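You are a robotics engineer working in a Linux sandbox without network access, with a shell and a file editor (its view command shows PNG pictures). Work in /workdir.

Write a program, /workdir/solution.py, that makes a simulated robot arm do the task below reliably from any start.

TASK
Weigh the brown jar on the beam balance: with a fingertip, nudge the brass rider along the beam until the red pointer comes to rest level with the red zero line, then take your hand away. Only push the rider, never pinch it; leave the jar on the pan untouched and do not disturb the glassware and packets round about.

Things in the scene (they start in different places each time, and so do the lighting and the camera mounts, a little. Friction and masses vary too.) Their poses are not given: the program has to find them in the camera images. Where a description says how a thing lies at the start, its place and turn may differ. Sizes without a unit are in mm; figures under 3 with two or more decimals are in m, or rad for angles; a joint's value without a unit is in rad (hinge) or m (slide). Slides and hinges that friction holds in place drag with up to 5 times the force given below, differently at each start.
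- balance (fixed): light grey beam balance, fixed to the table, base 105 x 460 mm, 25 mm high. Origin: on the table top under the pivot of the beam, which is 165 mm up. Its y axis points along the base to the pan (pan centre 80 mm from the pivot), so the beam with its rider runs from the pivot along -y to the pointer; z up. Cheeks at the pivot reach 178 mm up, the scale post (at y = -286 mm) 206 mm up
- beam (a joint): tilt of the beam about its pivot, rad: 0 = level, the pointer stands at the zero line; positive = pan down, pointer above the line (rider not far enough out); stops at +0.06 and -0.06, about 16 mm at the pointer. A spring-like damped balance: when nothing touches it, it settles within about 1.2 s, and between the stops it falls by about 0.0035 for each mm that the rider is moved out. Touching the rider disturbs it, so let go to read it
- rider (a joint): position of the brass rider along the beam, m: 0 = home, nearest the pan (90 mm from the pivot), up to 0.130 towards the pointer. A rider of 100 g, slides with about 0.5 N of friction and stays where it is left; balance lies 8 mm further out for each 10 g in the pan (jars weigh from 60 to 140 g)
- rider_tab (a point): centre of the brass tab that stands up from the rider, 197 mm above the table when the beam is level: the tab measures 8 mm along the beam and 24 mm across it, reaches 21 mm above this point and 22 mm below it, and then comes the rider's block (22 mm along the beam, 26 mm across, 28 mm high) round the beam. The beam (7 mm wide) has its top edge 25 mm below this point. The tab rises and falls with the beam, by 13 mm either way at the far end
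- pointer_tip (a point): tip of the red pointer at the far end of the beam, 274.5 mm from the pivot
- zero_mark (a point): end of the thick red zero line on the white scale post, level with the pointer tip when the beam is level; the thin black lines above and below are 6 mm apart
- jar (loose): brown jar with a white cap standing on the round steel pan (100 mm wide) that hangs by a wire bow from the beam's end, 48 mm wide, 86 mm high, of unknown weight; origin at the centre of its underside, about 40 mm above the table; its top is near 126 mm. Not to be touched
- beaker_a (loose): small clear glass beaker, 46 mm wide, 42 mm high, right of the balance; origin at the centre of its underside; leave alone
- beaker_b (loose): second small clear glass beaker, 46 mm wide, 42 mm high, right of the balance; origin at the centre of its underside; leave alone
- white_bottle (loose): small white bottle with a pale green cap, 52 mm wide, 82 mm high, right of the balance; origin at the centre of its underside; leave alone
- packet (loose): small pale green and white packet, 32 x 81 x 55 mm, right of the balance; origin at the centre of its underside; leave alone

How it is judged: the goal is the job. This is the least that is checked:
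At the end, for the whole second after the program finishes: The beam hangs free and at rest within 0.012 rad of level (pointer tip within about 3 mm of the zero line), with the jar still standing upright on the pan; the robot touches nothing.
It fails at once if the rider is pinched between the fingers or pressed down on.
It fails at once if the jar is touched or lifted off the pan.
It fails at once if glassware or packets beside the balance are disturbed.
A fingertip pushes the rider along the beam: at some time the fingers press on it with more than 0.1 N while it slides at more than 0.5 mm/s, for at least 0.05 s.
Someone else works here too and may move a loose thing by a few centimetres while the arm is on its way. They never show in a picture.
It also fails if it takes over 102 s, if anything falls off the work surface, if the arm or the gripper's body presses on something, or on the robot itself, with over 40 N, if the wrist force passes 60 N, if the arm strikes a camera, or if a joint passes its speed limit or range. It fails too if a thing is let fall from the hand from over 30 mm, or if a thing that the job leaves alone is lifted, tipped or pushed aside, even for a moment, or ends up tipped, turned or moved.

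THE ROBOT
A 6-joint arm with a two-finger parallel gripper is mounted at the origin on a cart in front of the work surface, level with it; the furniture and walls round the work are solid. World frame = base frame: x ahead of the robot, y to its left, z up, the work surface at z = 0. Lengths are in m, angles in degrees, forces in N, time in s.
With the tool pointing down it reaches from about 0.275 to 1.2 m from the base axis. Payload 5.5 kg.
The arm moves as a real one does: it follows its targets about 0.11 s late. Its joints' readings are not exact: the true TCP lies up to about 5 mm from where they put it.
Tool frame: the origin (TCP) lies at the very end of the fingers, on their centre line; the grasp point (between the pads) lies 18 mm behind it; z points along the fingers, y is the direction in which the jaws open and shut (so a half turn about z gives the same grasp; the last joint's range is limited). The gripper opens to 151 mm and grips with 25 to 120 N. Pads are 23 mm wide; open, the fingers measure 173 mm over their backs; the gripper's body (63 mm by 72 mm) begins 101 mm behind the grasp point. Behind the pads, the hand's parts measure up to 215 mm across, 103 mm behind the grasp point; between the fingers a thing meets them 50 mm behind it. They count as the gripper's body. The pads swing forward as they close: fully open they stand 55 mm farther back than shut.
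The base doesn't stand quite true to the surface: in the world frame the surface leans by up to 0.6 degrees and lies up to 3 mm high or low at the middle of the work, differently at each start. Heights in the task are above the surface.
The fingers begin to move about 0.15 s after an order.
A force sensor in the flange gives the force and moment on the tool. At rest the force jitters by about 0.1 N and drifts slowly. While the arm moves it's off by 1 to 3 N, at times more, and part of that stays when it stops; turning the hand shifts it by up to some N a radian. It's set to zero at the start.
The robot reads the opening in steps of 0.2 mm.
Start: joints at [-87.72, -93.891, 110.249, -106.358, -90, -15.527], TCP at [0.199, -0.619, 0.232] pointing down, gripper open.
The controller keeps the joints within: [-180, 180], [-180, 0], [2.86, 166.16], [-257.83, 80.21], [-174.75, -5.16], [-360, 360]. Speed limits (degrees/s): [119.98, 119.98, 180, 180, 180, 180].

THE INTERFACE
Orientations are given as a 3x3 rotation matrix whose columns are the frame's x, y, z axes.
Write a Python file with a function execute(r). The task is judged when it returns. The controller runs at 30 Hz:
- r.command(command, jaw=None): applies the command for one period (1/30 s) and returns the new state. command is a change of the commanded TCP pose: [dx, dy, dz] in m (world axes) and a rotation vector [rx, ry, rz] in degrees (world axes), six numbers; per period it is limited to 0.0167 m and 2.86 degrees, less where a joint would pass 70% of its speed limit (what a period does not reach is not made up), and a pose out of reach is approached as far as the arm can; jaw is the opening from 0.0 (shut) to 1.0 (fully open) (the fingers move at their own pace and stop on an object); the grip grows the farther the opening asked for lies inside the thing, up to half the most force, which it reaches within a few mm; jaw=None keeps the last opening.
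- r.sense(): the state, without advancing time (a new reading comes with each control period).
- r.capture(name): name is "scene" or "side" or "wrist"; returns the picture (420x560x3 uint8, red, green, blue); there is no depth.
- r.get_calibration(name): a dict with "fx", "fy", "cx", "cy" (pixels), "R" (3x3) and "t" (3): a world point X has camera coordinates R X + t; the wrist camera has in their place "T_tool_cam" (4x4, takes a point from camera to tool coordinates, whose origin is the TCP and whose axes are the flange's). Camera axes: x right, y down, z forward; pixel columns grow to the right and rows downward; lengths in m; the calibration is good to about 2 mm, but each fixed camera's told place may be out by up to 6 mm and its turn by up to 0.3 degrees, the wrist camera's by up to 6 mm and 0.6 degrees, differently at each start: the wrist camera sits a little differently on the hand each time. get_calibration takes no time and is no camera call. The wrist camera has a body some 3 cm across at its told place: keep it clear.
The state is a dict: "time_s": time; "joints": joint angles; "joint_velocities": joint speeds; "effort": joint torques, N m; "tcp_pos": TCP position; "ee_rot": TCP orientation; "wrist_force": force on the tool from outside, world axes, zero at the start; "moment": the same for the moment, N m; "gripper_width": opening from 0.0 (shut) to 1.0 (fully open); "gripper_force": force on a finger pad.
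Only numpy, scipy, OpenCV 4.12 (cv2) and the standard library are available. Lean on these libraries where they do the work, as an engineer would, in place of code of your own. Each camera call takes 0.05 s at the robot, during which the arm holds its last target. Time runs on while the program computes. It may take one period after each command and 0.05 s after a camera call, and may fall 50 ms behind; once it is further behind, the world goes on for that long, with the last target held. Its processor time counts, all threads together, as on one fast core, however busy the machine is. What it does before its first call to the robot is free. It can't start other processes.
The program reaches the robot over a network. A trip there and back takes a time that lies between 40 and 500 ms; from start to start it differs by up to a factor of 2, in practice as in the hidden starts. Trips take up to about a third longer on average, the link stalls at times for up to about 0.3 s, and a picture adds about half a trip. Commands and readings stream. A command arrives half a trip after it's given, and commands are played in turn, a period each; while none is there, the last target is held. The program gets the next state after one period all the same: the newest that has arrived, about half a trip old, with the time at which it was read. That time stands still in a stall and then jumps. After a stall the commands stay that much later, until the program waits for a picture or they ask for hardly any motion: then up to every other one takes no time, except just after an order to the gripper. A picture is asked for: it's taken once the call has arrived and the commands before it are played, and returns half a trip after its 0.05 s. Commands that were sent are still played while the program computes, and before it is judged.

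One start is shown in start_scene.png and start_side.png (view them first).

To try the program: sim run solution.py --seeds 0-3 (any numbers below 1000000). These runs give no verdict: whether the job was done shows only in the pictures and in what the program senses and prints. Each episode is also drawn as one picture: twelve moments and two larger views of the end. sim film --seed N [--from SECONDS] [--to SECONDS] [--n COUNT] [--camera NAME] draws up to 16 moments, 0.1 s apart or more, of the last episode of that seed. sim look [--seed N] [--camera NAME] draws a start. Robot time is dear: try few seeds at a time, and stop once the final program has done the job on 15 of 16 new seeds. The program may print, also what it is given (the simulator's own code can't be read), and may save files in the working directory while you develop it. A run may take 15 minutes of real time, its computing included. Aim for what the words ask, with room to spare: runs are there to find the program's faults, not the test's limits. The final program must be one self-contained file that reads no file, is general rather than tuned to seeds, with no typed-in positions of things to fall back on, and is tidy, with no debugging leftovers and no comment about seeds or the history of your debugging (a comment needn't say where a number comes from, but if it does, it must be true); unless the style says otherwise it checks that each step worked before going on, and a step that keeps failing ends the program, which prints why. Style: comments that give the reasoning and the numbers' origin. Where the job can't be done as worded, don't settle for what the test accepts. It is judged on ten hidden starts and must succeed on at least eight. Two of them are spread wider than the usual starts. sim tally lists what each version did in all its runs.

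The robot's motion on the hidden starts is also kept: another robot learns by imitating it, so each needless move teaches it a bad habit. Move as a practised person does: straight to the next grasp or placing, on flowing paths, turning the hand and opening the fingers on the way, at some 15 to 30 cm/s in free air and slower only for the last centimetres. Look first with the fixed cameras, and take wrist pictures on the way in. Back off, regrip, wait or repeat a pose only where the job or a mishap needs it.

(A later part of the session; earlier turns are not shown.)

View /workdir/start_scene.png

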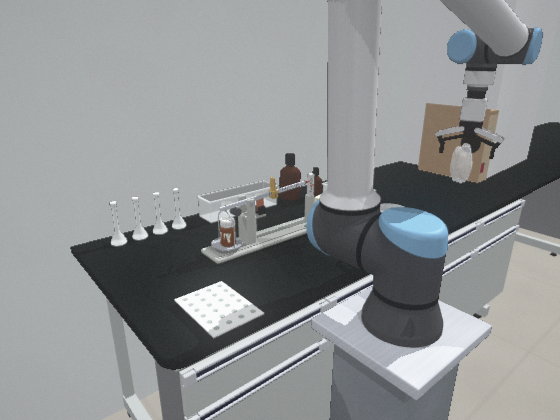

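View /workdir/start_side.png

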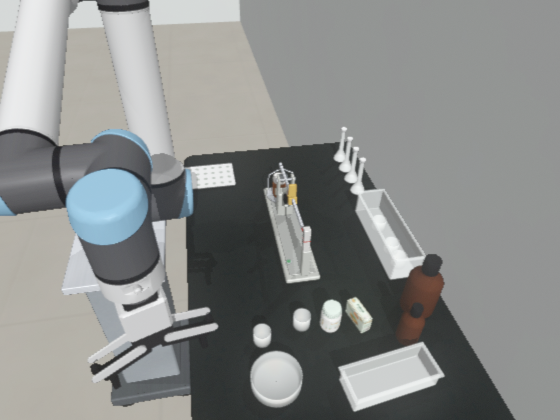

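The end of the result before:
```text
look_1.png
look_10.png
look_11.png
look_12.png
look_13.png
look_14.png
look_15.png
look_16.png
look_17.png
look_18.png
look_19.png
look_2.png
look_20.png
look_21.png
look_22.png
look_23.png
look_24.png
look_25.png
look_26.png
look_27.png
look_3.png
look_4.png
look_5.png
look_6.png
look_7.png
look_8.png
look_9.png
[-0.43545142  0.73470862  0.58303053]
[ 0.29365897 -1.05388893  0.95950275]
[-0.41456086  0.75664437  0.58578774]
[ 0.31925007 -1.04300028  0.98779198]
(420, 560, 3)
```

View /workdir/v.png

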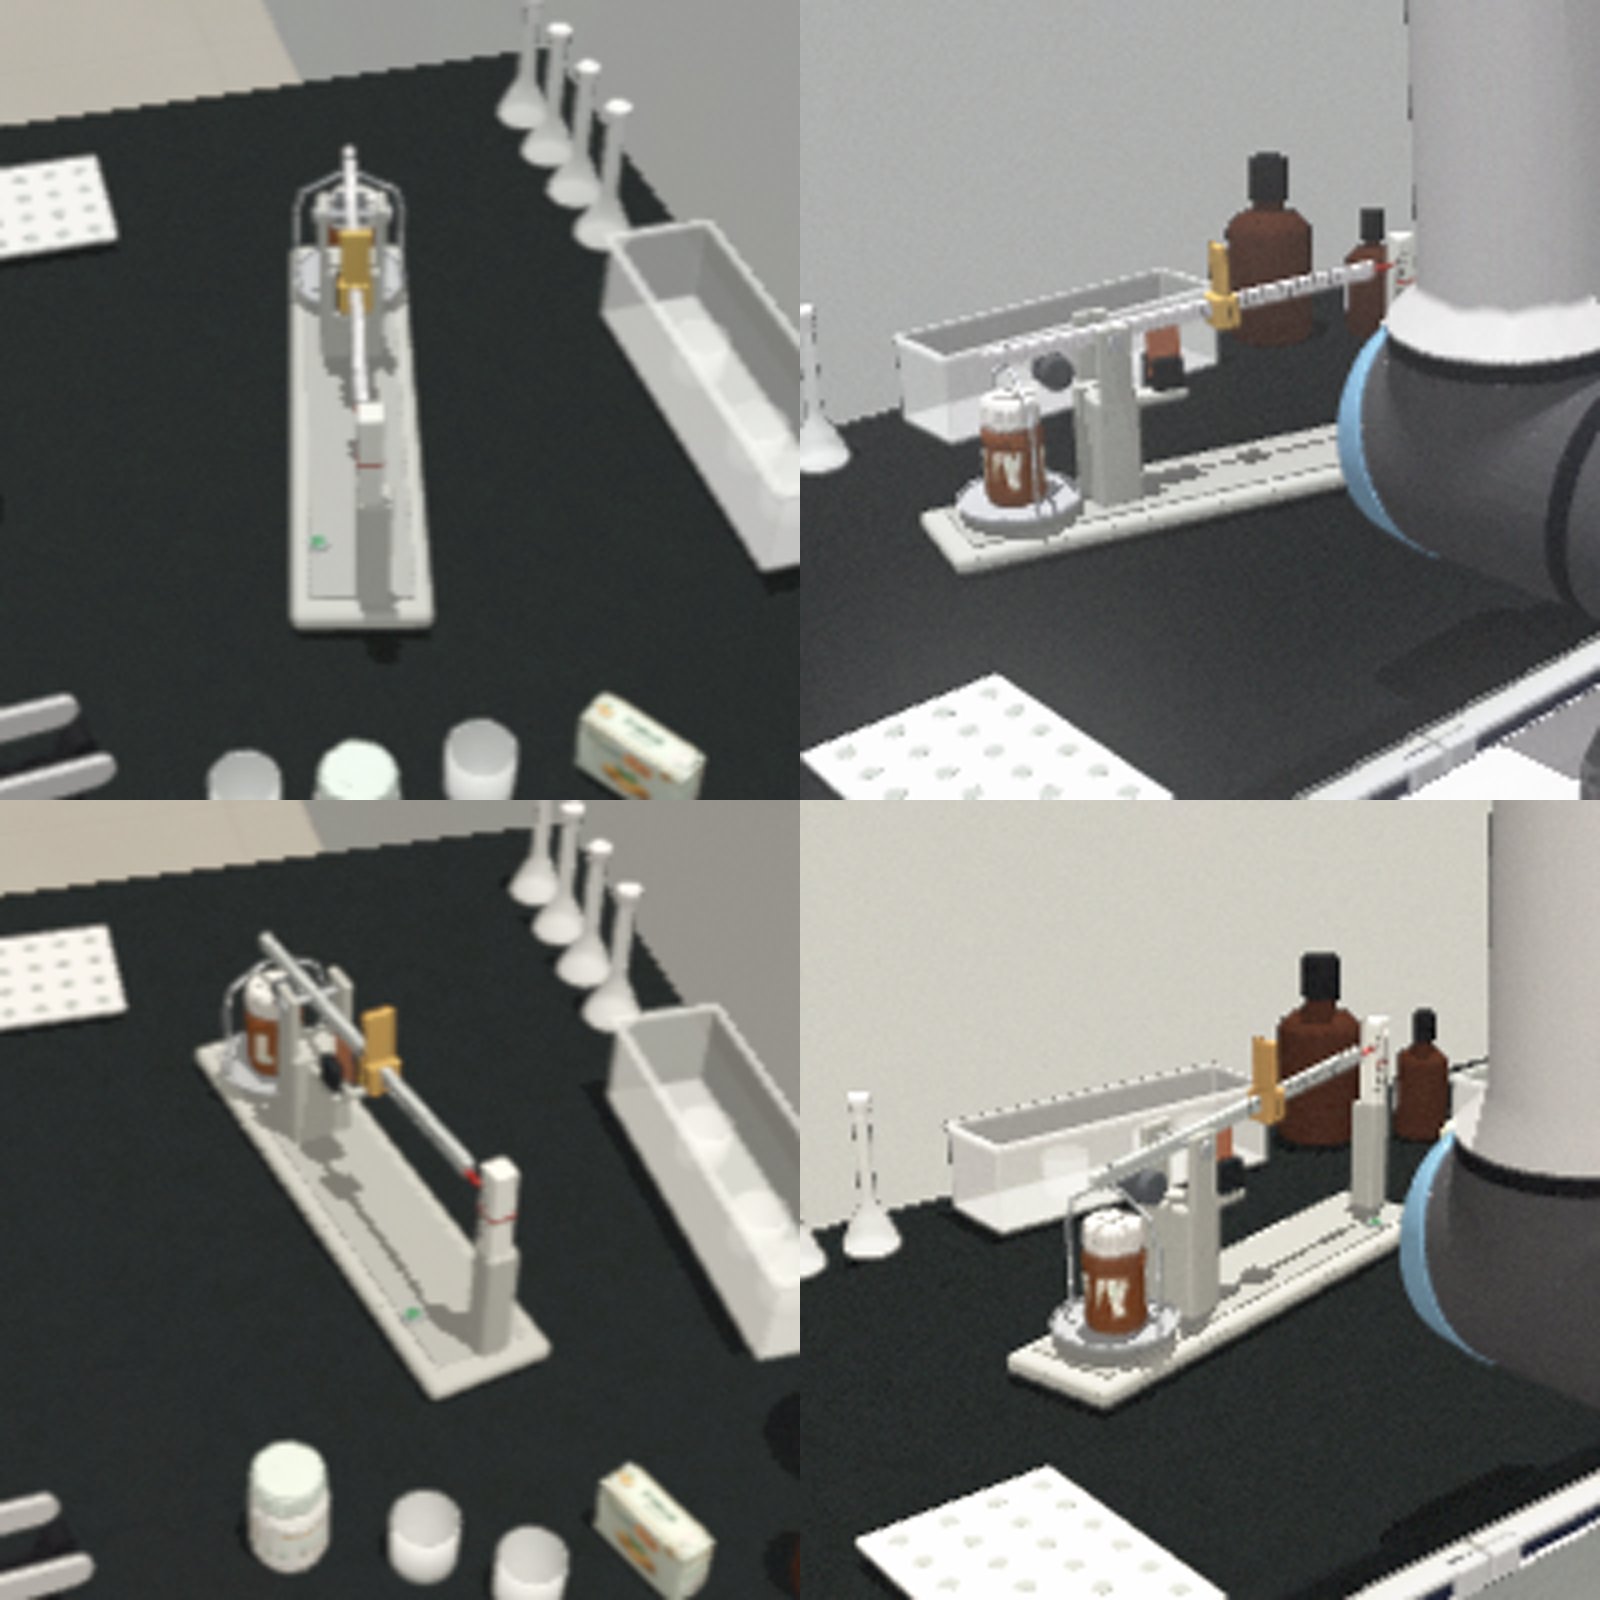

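```bash
cd /workdir; python3 -c "
import cv2,numpy as np
A=[];B=[]
for k in range(12):
    A.append(cv2.resize(cv2.imread(f'pics/look_{4+2*k}.png')[120:360,190:410],None,fx=2,fy=2))
    B.append(cv2.resize(cv2.imread(f'pics/look_{5+2*k}.png')[130:310,150:370],None,fx=2,fy=2))
g=lambda A:np.vstack([np.hstack(A[i:i+4]) for i in (0,4,8)])
cv2.imwrite('v.png',g(A));cv2.imwrite('v2.png',g(B))
"
```

View /workdir/v.png

View /workdir/v2.png

View /workdir/pics/look_3.png

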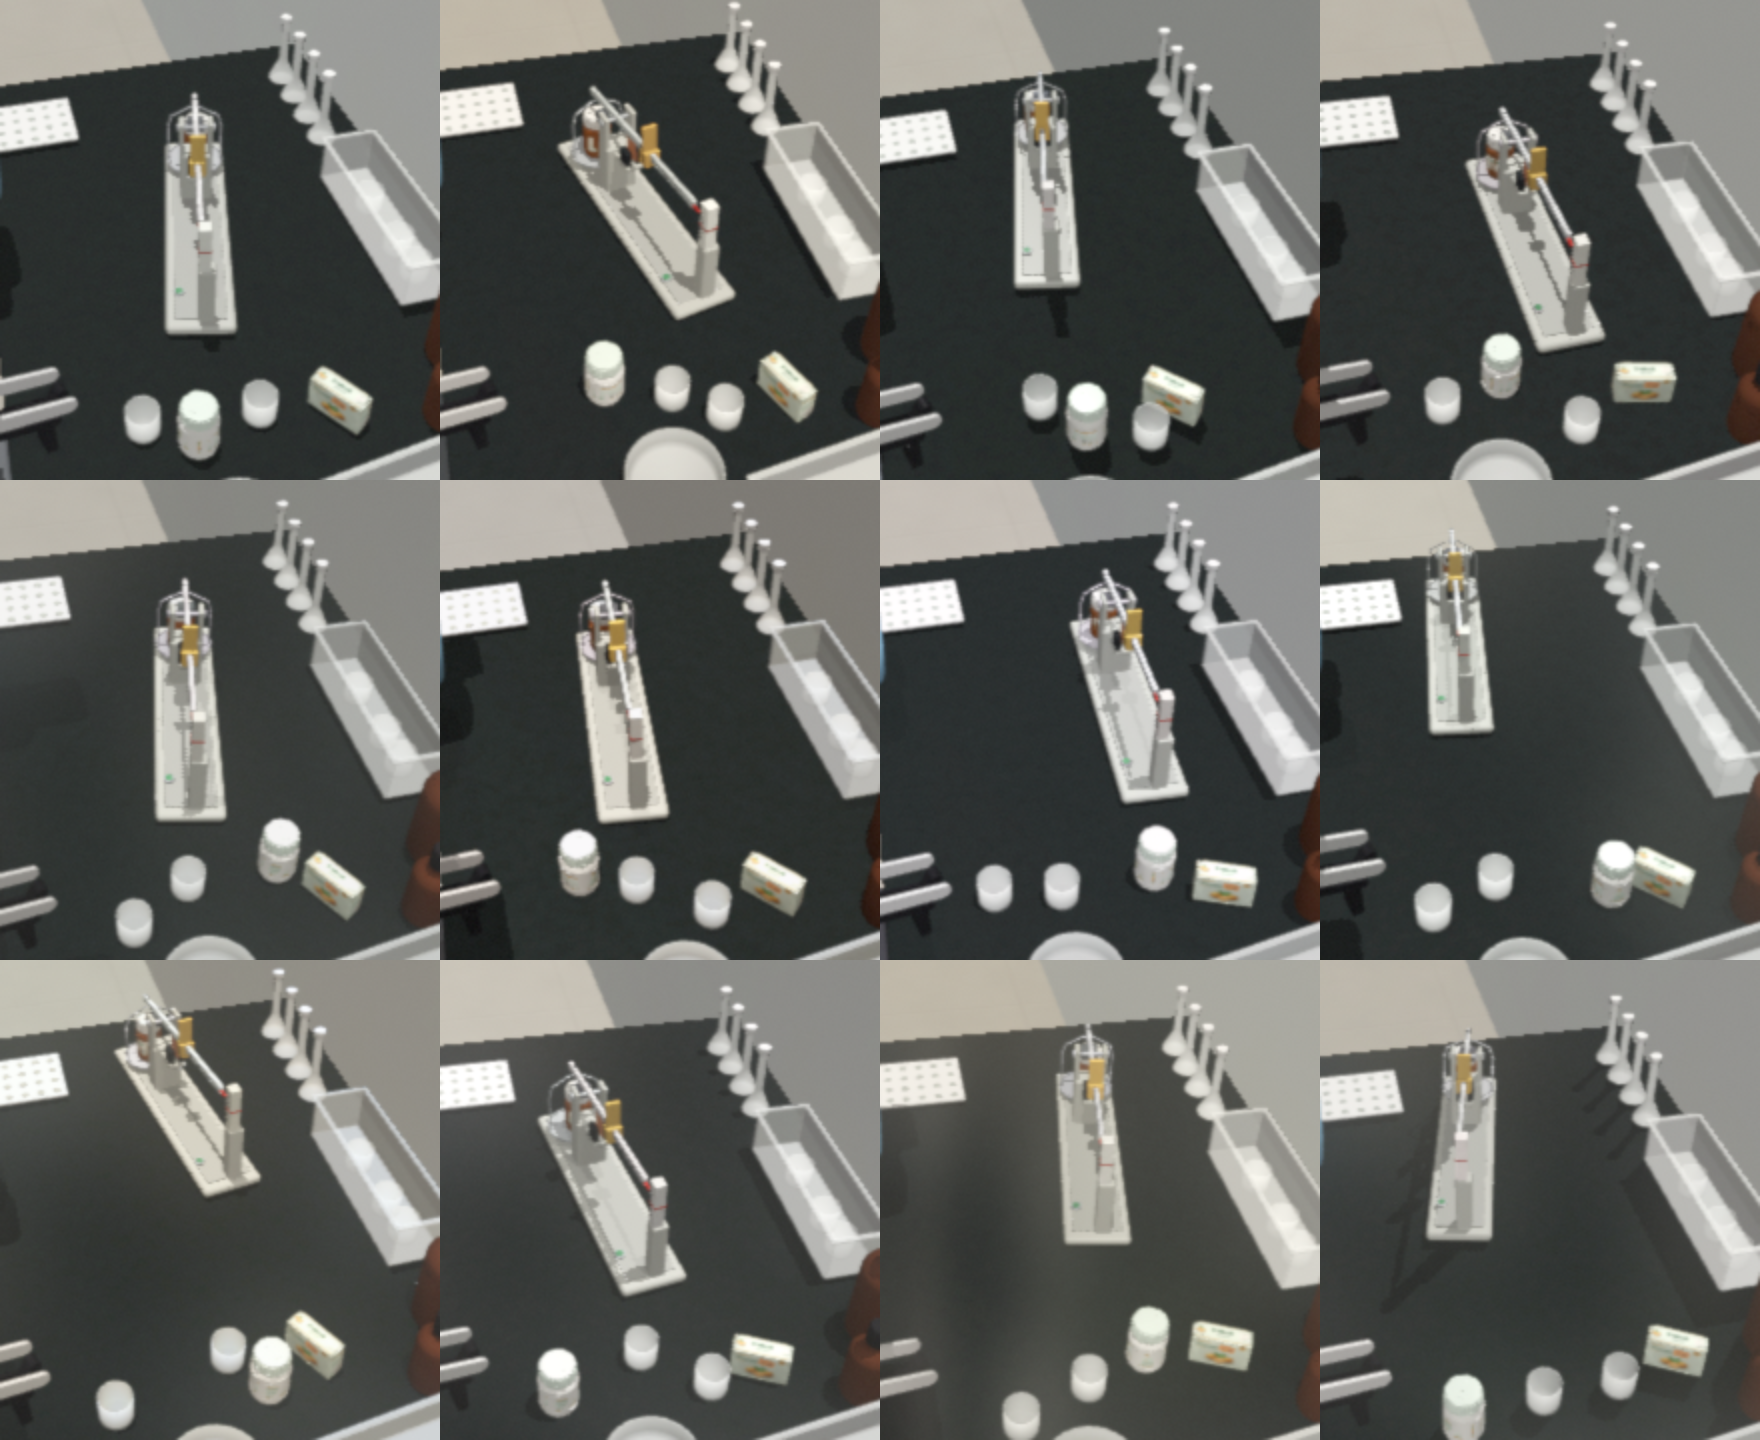

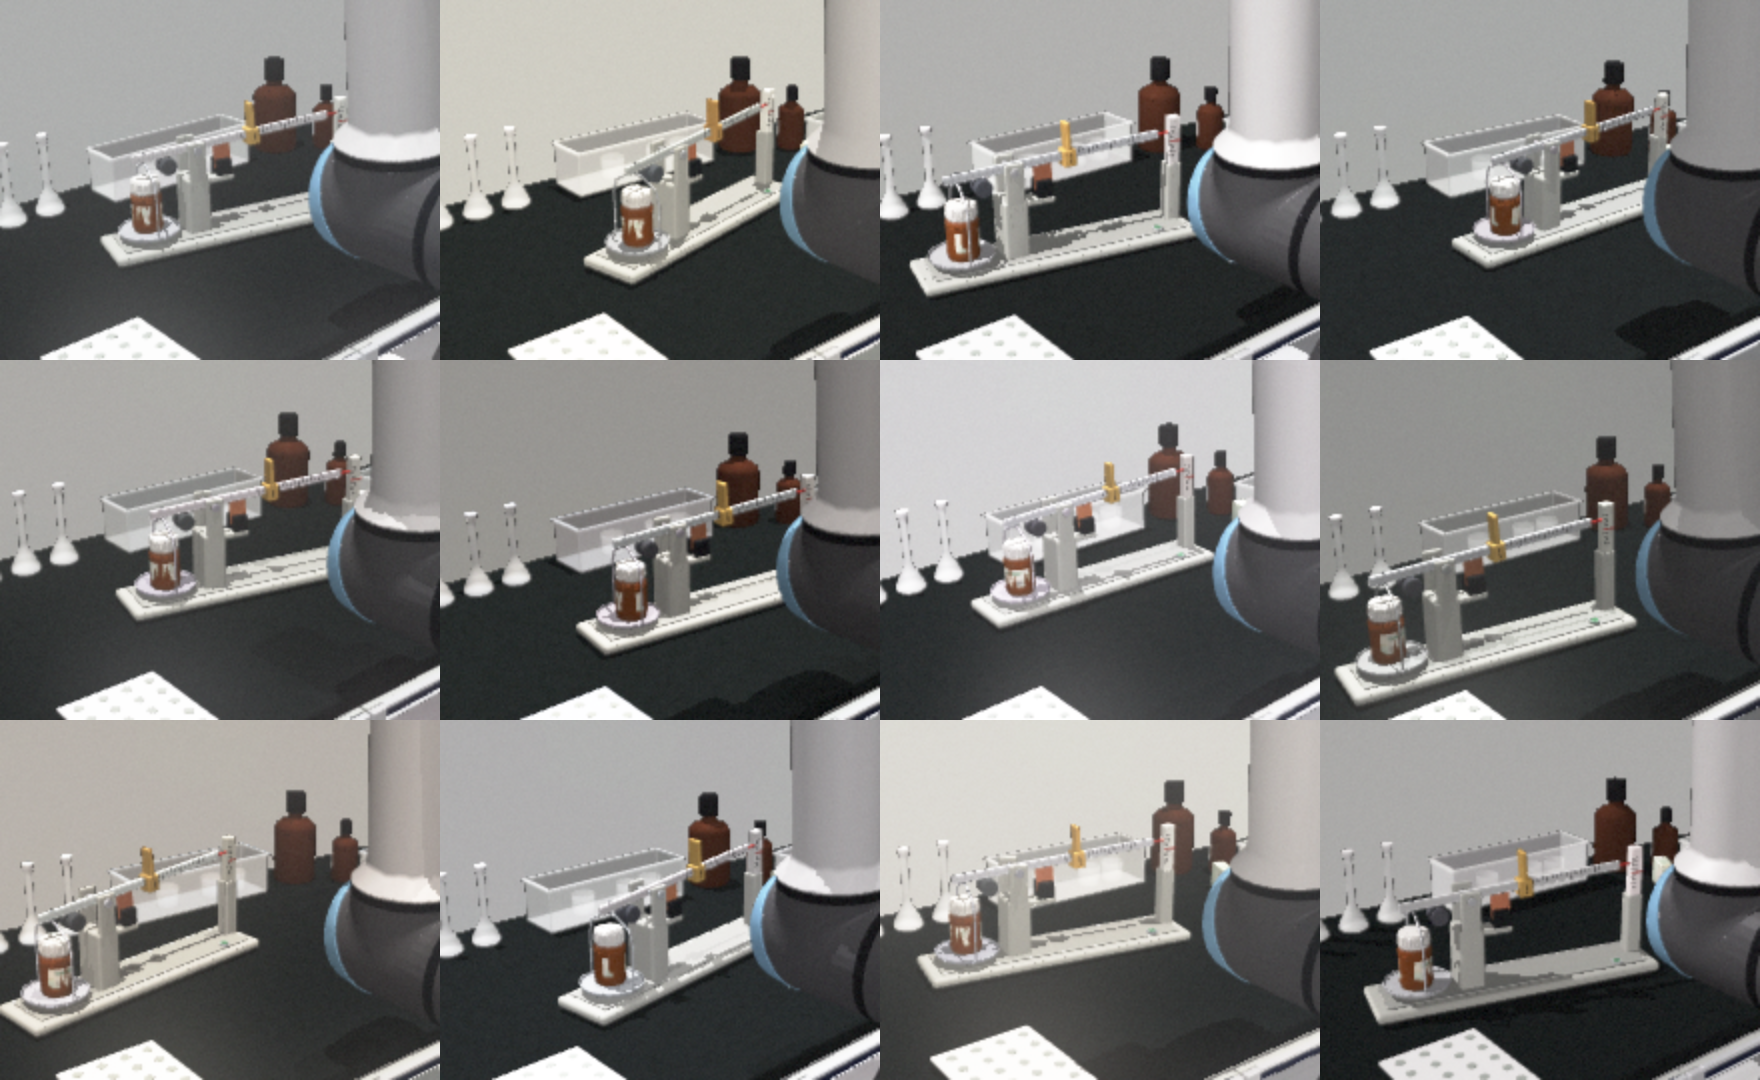

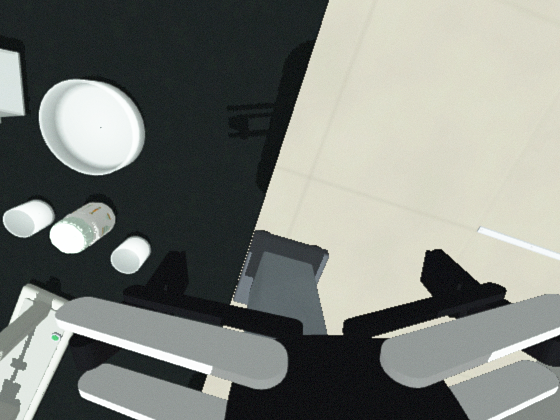

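```bash
cd /workdir; cat > t1.py <<'E'
import pickle,cv2,numpy as np
def proj(c,P):
    Q=P@c['R'].T+c['t']; return np.stack([c['fx']*Q[...,0]/Q[...,2]+c['cx'],c['fy']*Q[...,1]/Q[...,2]+c['cy']],-1)
def ray(c,uv):
    return -c['R'].T@c['t'], c['R'].T@np.array([(uv[0]-c['cx'])/c['fx'],(uv[1]-c['cy'])/c['fy'],1])
o=[]
for k in range(2):
    p=pickle.load(open(f'd/p{k}.pkl','rb'))
    A=np.zeros((3,3));b=np.zeros(3)
    for n in ['side','scene']:
        h=cv2.cvtColor(p[n],cv2.COLOR_RGB2HSV)
        m=cv2.inRange(h,(14,110,90),(28,255,255))
        N,l,st,ce=cv2.connectedComponentsWithStats(m)
        print(n,[(st[i,4],ce[i].round(1),np.median(h[l==i],0)) for i in range(1,N) if st[i,4]>5])
        i=1+st[1:,4].argmax(); C,d=ray(p[n+'_c'],ce[i]); d/=np.linalg.norm(d); M=np.eye(3)-np.outer(d,d);A+=M;b+=M@C
    print(np.linalg.solve(A,b))
    X,Y=np.meshgrid(np.arange(.2,.9,.001),np.arange(.45,-.45,-.001))
    uv=proj(p['side_c'],np.stack([X,Y,0*X+.02],-1)).astype('f4')
    o.append(cv2.remap(p['side'],uv[...,0],uv[...,1],cv2.INTER_LINEAR))
cv2.imwrite('v.png',np.hstack(o)[...,::-1])
E
python3 t1.py
```

View /workdir/v.png

```text
side [(np.int32(124), array([288.2, 196. ]), array([ 21., 135., 151.])), (np.int32(23), array([356. , 325.1]), array([ 18., 129., 143.]))]
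scene [(np.int32(87), array([275.1, 192.4]), array([ 19., 116., 165.]))]
[ 0.55909361 -0.08045996  0.18810146]
side [(np.int32(165), array([294. , 191.5]), array([ 19., 143., 171.])), (np.int32(7), array([360.7, 314.1]), array([ 14., 126., 153.])), (np.int32(17), array([358.4, 317.6]), array([ 17., 133., 140.]))]
scene [(np.int32(126), array([286.7, 190.1]), array([ 17., 137., 167.]))]
[ 0.58488598 -0.08107796  0.18372746]
```

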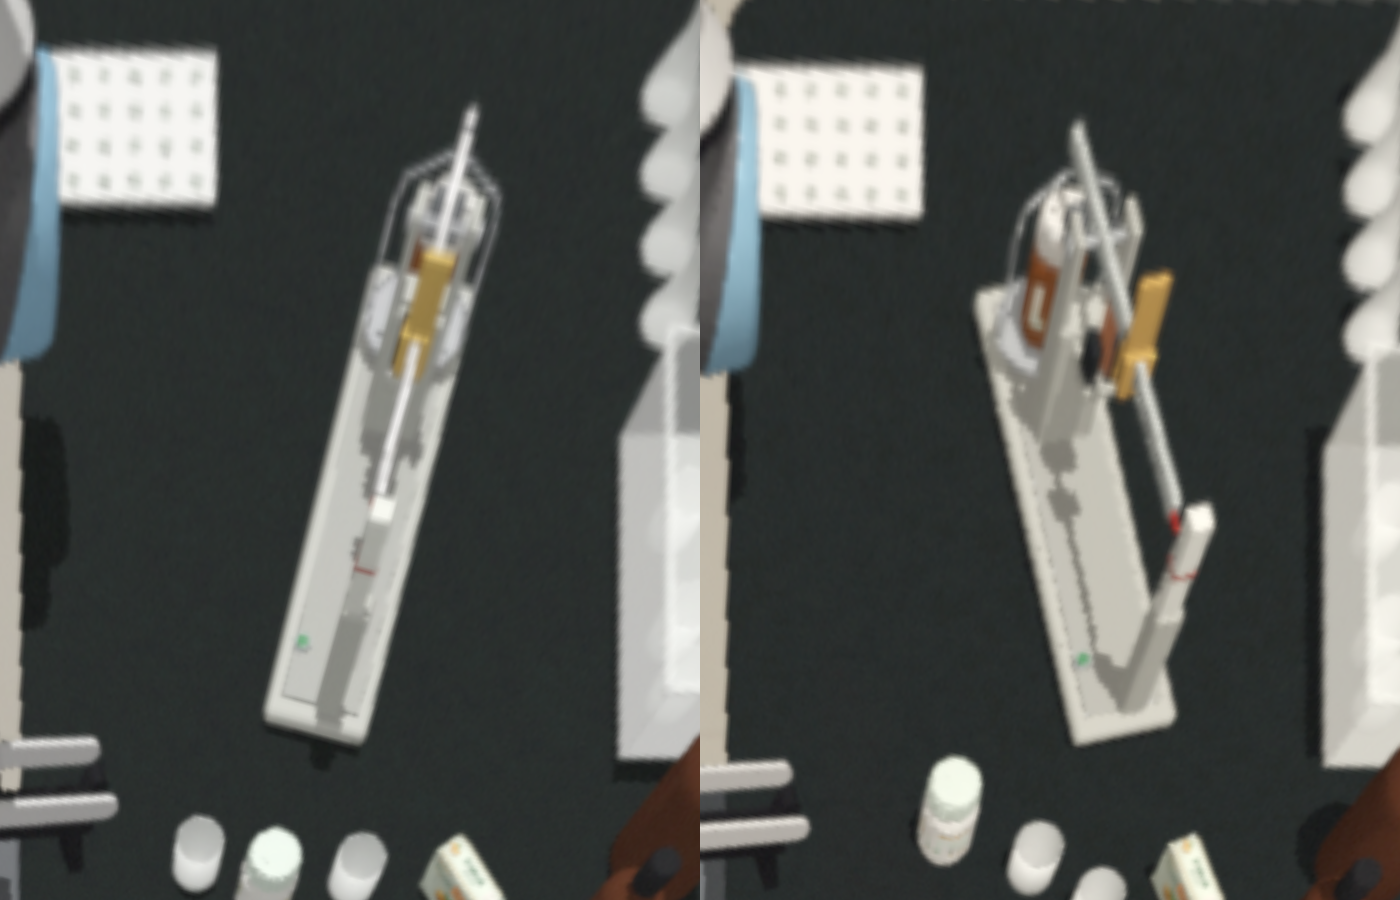

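```bash
cd /workdir; cat > probe2.py <<'E'
import numpy as np, cv2, pickle
from scipy.spatial.transform import Rotation as Ro
def execute(r):
    s=r.sense(); st={'p':s['tcp_pos'].copy(),'R':Ro.from_matrix(s['ee_rot'])}
    shots=[]
    def go(p,R,T,arc=0):
        n=int(T*30);p0=st['p'].copy();R0=st['R'];w=(R*R0.inv()).as_rotvec()
        for i in range(1,n+1):
            u=i/n;u=u*u*(3-2*u)
            q=p0+(p-p0)*u+[0,0,arc*np.sin(np.pi*u)];Q=Ro.from_rotvec(w*u)*R0
            r.command(np.r_[q-st['p'],(Q*st['R'].inv()).as_rotvec(degrees=True)],jaw=0.)
            st['p']=q;st['R']=Q
        for i in range(8): r.command(np.zeros(6))
        im=r.capture('wrist');s=r.sense();shots.append((im,s,r.capture('scene'),r.capture('side')));print(s['time_s'],s['tcp_pos']-p,s['joints'].round(),s['wrist_force'])
    B=Ro.from_euler('z',-13.3,degrees=True);tab=np.array([.559,-.080,0])
    def ori(t,l,y=0): return B*Ro.from_euler('z',y,degrees=True)*Ro.from_euler('y',t,degrees=True)*Ro.from_euler('x',180-l,degrees=True)
    go(tab+B.apply([0,.04,.29]),ori(0,0),3.5,.04)
    go(tab+B.apply([0,.04,.29]),ori(30,0),1.2)
    go(tab+B.apply([0,.04,.205]),ori(30,0),1.)
    go(tab+B.apply([0,.04,.205]),ori(30,15),1.)
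    go(tab+B.apply([0,-.04,.25]),ori(45,15),1.,.06)
    go(tab+B.apply([0,-.09,.25]),ori(45,15,30),1.)
    go(tab+B.apply([0,-.09,.25]),ori(-30,15,0),2.5)
    pickle.dump((shots,r.get_calibration('wrist')),open('/workdir/d/survey.pkl','wb'))
E
sim run probe2.py --seeds 0; python3 -c "
import pickle,cv2,numpy as np
S,c=pickle.load(open('d/survey.pkl','rb'))
I=[s[0] for s in S]+[S[2][2],S[2][3]]
cv2.imwrite('v.png',np.vstack([np.hstack(I[i:i+3]) for i in (0,3,6)])[...,::-1])"
```

View /workdir/v.png

```text
seed 0: ran (19.64 s)
  peaks (forces smoothed over 0.04 s; joint_speed as a share of its limit): {'wrist_N': 2.33, 'joint_speed': 0.27}
  printed:
    3.9417 [ 5.63650353e-06 -2.34232726e-07  2.36020489e-06] [ -22. -103.  112.  -99.  -90.   -9.] [-8.60498811 -2.87577717 -0.3980818 ]
    6.1833 [ 1.03670992e-05 -5.97288297e-06 -1.14530588e-05] [-20. -82.  92. -70. -93.  -5.] [-7.93847198 -2.71248655  3.89999602]
    8.1917 [-2.46256313e-06 -1.59712499e-07 -2.27273434e-06] [-20. -81.  98. -78. -93.  -5.] [-7.65231224 -2.7578143   4.397052  ]
    10.1917 [-6.22883650e-07  1.37449410e-05 -2.33222346e-06] [ -12.  -79.   98.  -78. -104.    1.] [-8.27990652 -3.21430699  3.50402074]
    12.2333 [ 1.39494729e-06 -7.99241562e-06 -1.35253385e-05] [ -17.  -72.   88.  -62. -108.   -3.] [-7.51169274 -3.14026106  5.0460215 ]
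    14.225 [-2.63677291e-06  7.89202084e-06  1.57343335e-05] [ -12.  -79.   99.  -75. -124.  -24.] [-9.52820886 -6.3797681   5.02876144]
    17.775 [-8.80025114e-06 -1.21043852e-05 -5.75805851e-06] [ -31. -120.  140. -142.  -96.  -15.] [-6.49157917 -3.64497641 -5.0689556 ]
seed 0 drawn, picture: /workdir/pics/film_3_0.png
1 run
```

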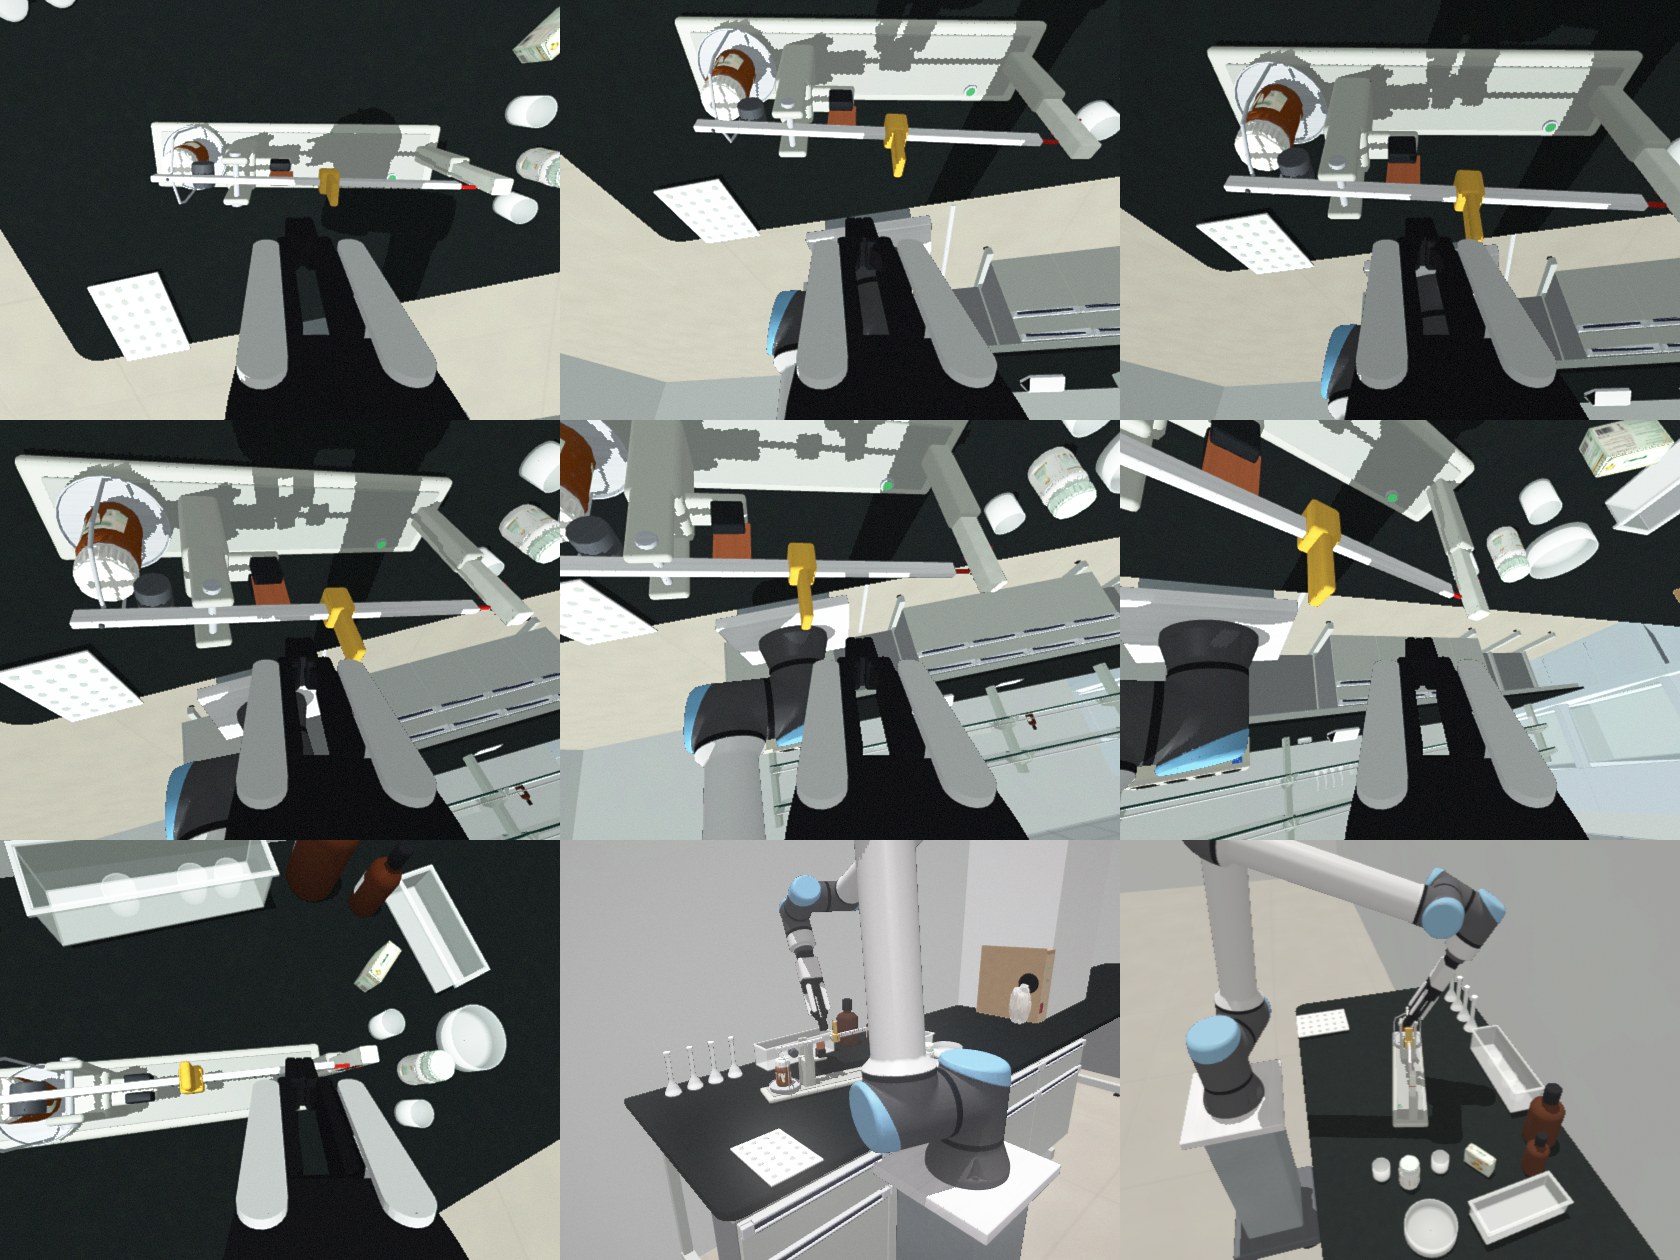

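```bash
cd /workdir; python3 - <<'E'
s=open('probe2.py').read()
a=s.index("    def ori");b=s.index("    pickle.dump")
s=s[:a]+'''    def ori(t,l,y=0): return B*Ro.from_euler('z',y,degrees=True)*Ro.from_euler('x',-l,degrees=True)*Ro.from_euler('y',-t,degrees=True)*Ro.from_euler('y',180,degrees=True)
    go(tab+B.apply([0,.04,.27]),ori(25,10),3.5,.06)
    go(tab+B.apply([0,.03,.205]),ori(25,10),.8)
    go(tab+B.apply([0,.03,.205]),ori(35,15),.8)
    go(tab+B.apply([0,.0,.26]),ori(35,15),.8)
    go(tab+B.apply([0,-.07,.25]),ori(35,0),.8)
    go(tab+B.apply([0,-.11,.215]),ori(45,0),.8)
    go(tab+B.apply([0.04,-.16,.26]),ori(45,0),.8,.02)
'''+s[b:].replace('survey','survey2')
s=s.replace("r.capture('scene'),r.capture('side')","r.capture('scene') if len(shots)==2 else 0,r.capture('side') if len(shots)==2 else 0")
open('probe3.py','w').write(s)
E
sim run probe3.py --seeds 0; python3 -c "
import pickle,cv2,numpy as np
S,c=pickle.load(open('d/survey2.pkl','rb'))
I=[s[0] for s in S]+[S[2][2],S[2][3]]
cv2.imwrite('v.png',np.vstack([np.hstack(I[i:i+3]) for i in (0,3,6)])[...,::-1])"
```

View /workdir/v.png

```text
seed 0: ran (13.74 s)
  peaks (forces smoothed over 0.04 s; joint_speed as a share of its limit): {'wrist_N': 1.52, 'joint_speed': 0.51}
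  printed:
    3.9417 [4.89983339e-06 8.47090067e-06 3.20278712e-06] [ -16. -116.  132. -132.  -98.  173.] [  4.49199213 -14.15488321   3.64824898]
    5.275 [-3.26986979e-06 -1.17646037e-05 -2.50200864e-06] [ -18. -114.  138. -140.  -97.  172.] [  4.54973132 -14.16488128   4.15754234]
    6.6 [ 1.09812368e-06 -1.55012840e-07  3.26706210e-06] [ -15. -115.  145. -156. -101.  170.] [  4.49293513 -13.33599181   5.69204552]
    8.4 [-2.44433877e-06 -2.03474566e-05  9.34599899e-06] [ -20. -121.  142. -148.  -98.  166.] [  4.27161437 -13.34223153   5.43685822]
    9.7333 [-8.58070014e-06 -4.42158800e-05  8.49217413e-06] [ -48. -127.  143. -135.  -71.  150.] [  4.14976876 -14.39147385   4.36064275]
    11.0417 [-1.17444240e-05 -2.19403850e-05 -4.74655028e-06] [ -63. -131.  153. -144.  -58.  140.] [  3.24858705 -13.92040293   5.86976232]
    12.35 [-1.60923266e-07 -5.89221353e-06 -1.13091733e-05] [ -63. -124.  146. -145.  -57.  140.] [  3.36758167 -13.93896228   5.63048857]
seed 0 drawn, picture: /workdir/pics/film_4_0.png
1 run
```

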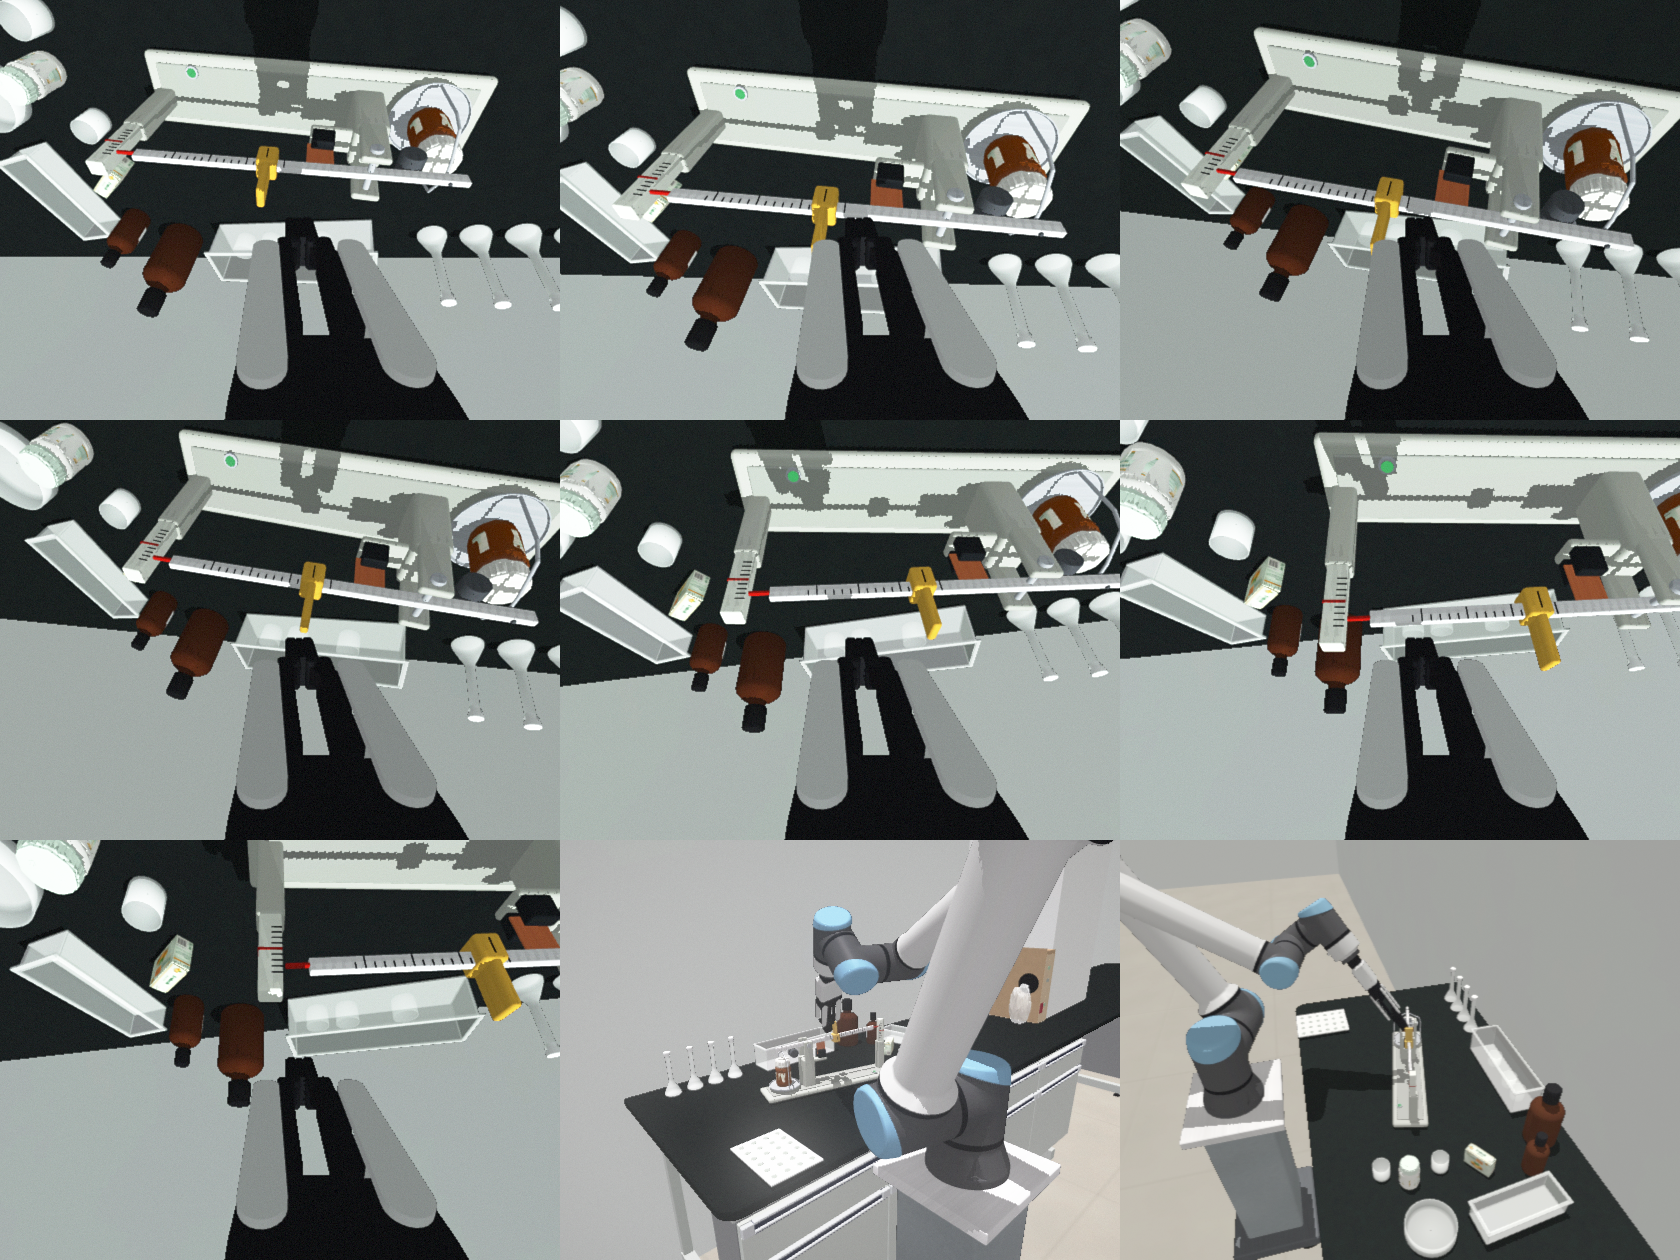

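```bash
cd /workdir; python3 -c "
import pickle,cv2,numpy as np
S,c=pickle.load(open('d/survey2.pkl','rb'))
def z(i,x,y,h=35): return cv2.resize(S[i][0][y-h:y+h,x-h:x+h],(560,560),interpolation=cv2.INTER_NEAREST)
I=[z(0,118,150),z(1,92,185),z(2,105,165),z(4,185,165),z(5,222,190),z(6,280,120),z(0,266,178),z(1,280,215),z(5,300,245,45)]
cv2.imwrite('v.png',np.vstack([np.hstack(I[i:i+3]) for i in (0,3,6)])[...,::-1])"
```

View /workdir/v.png

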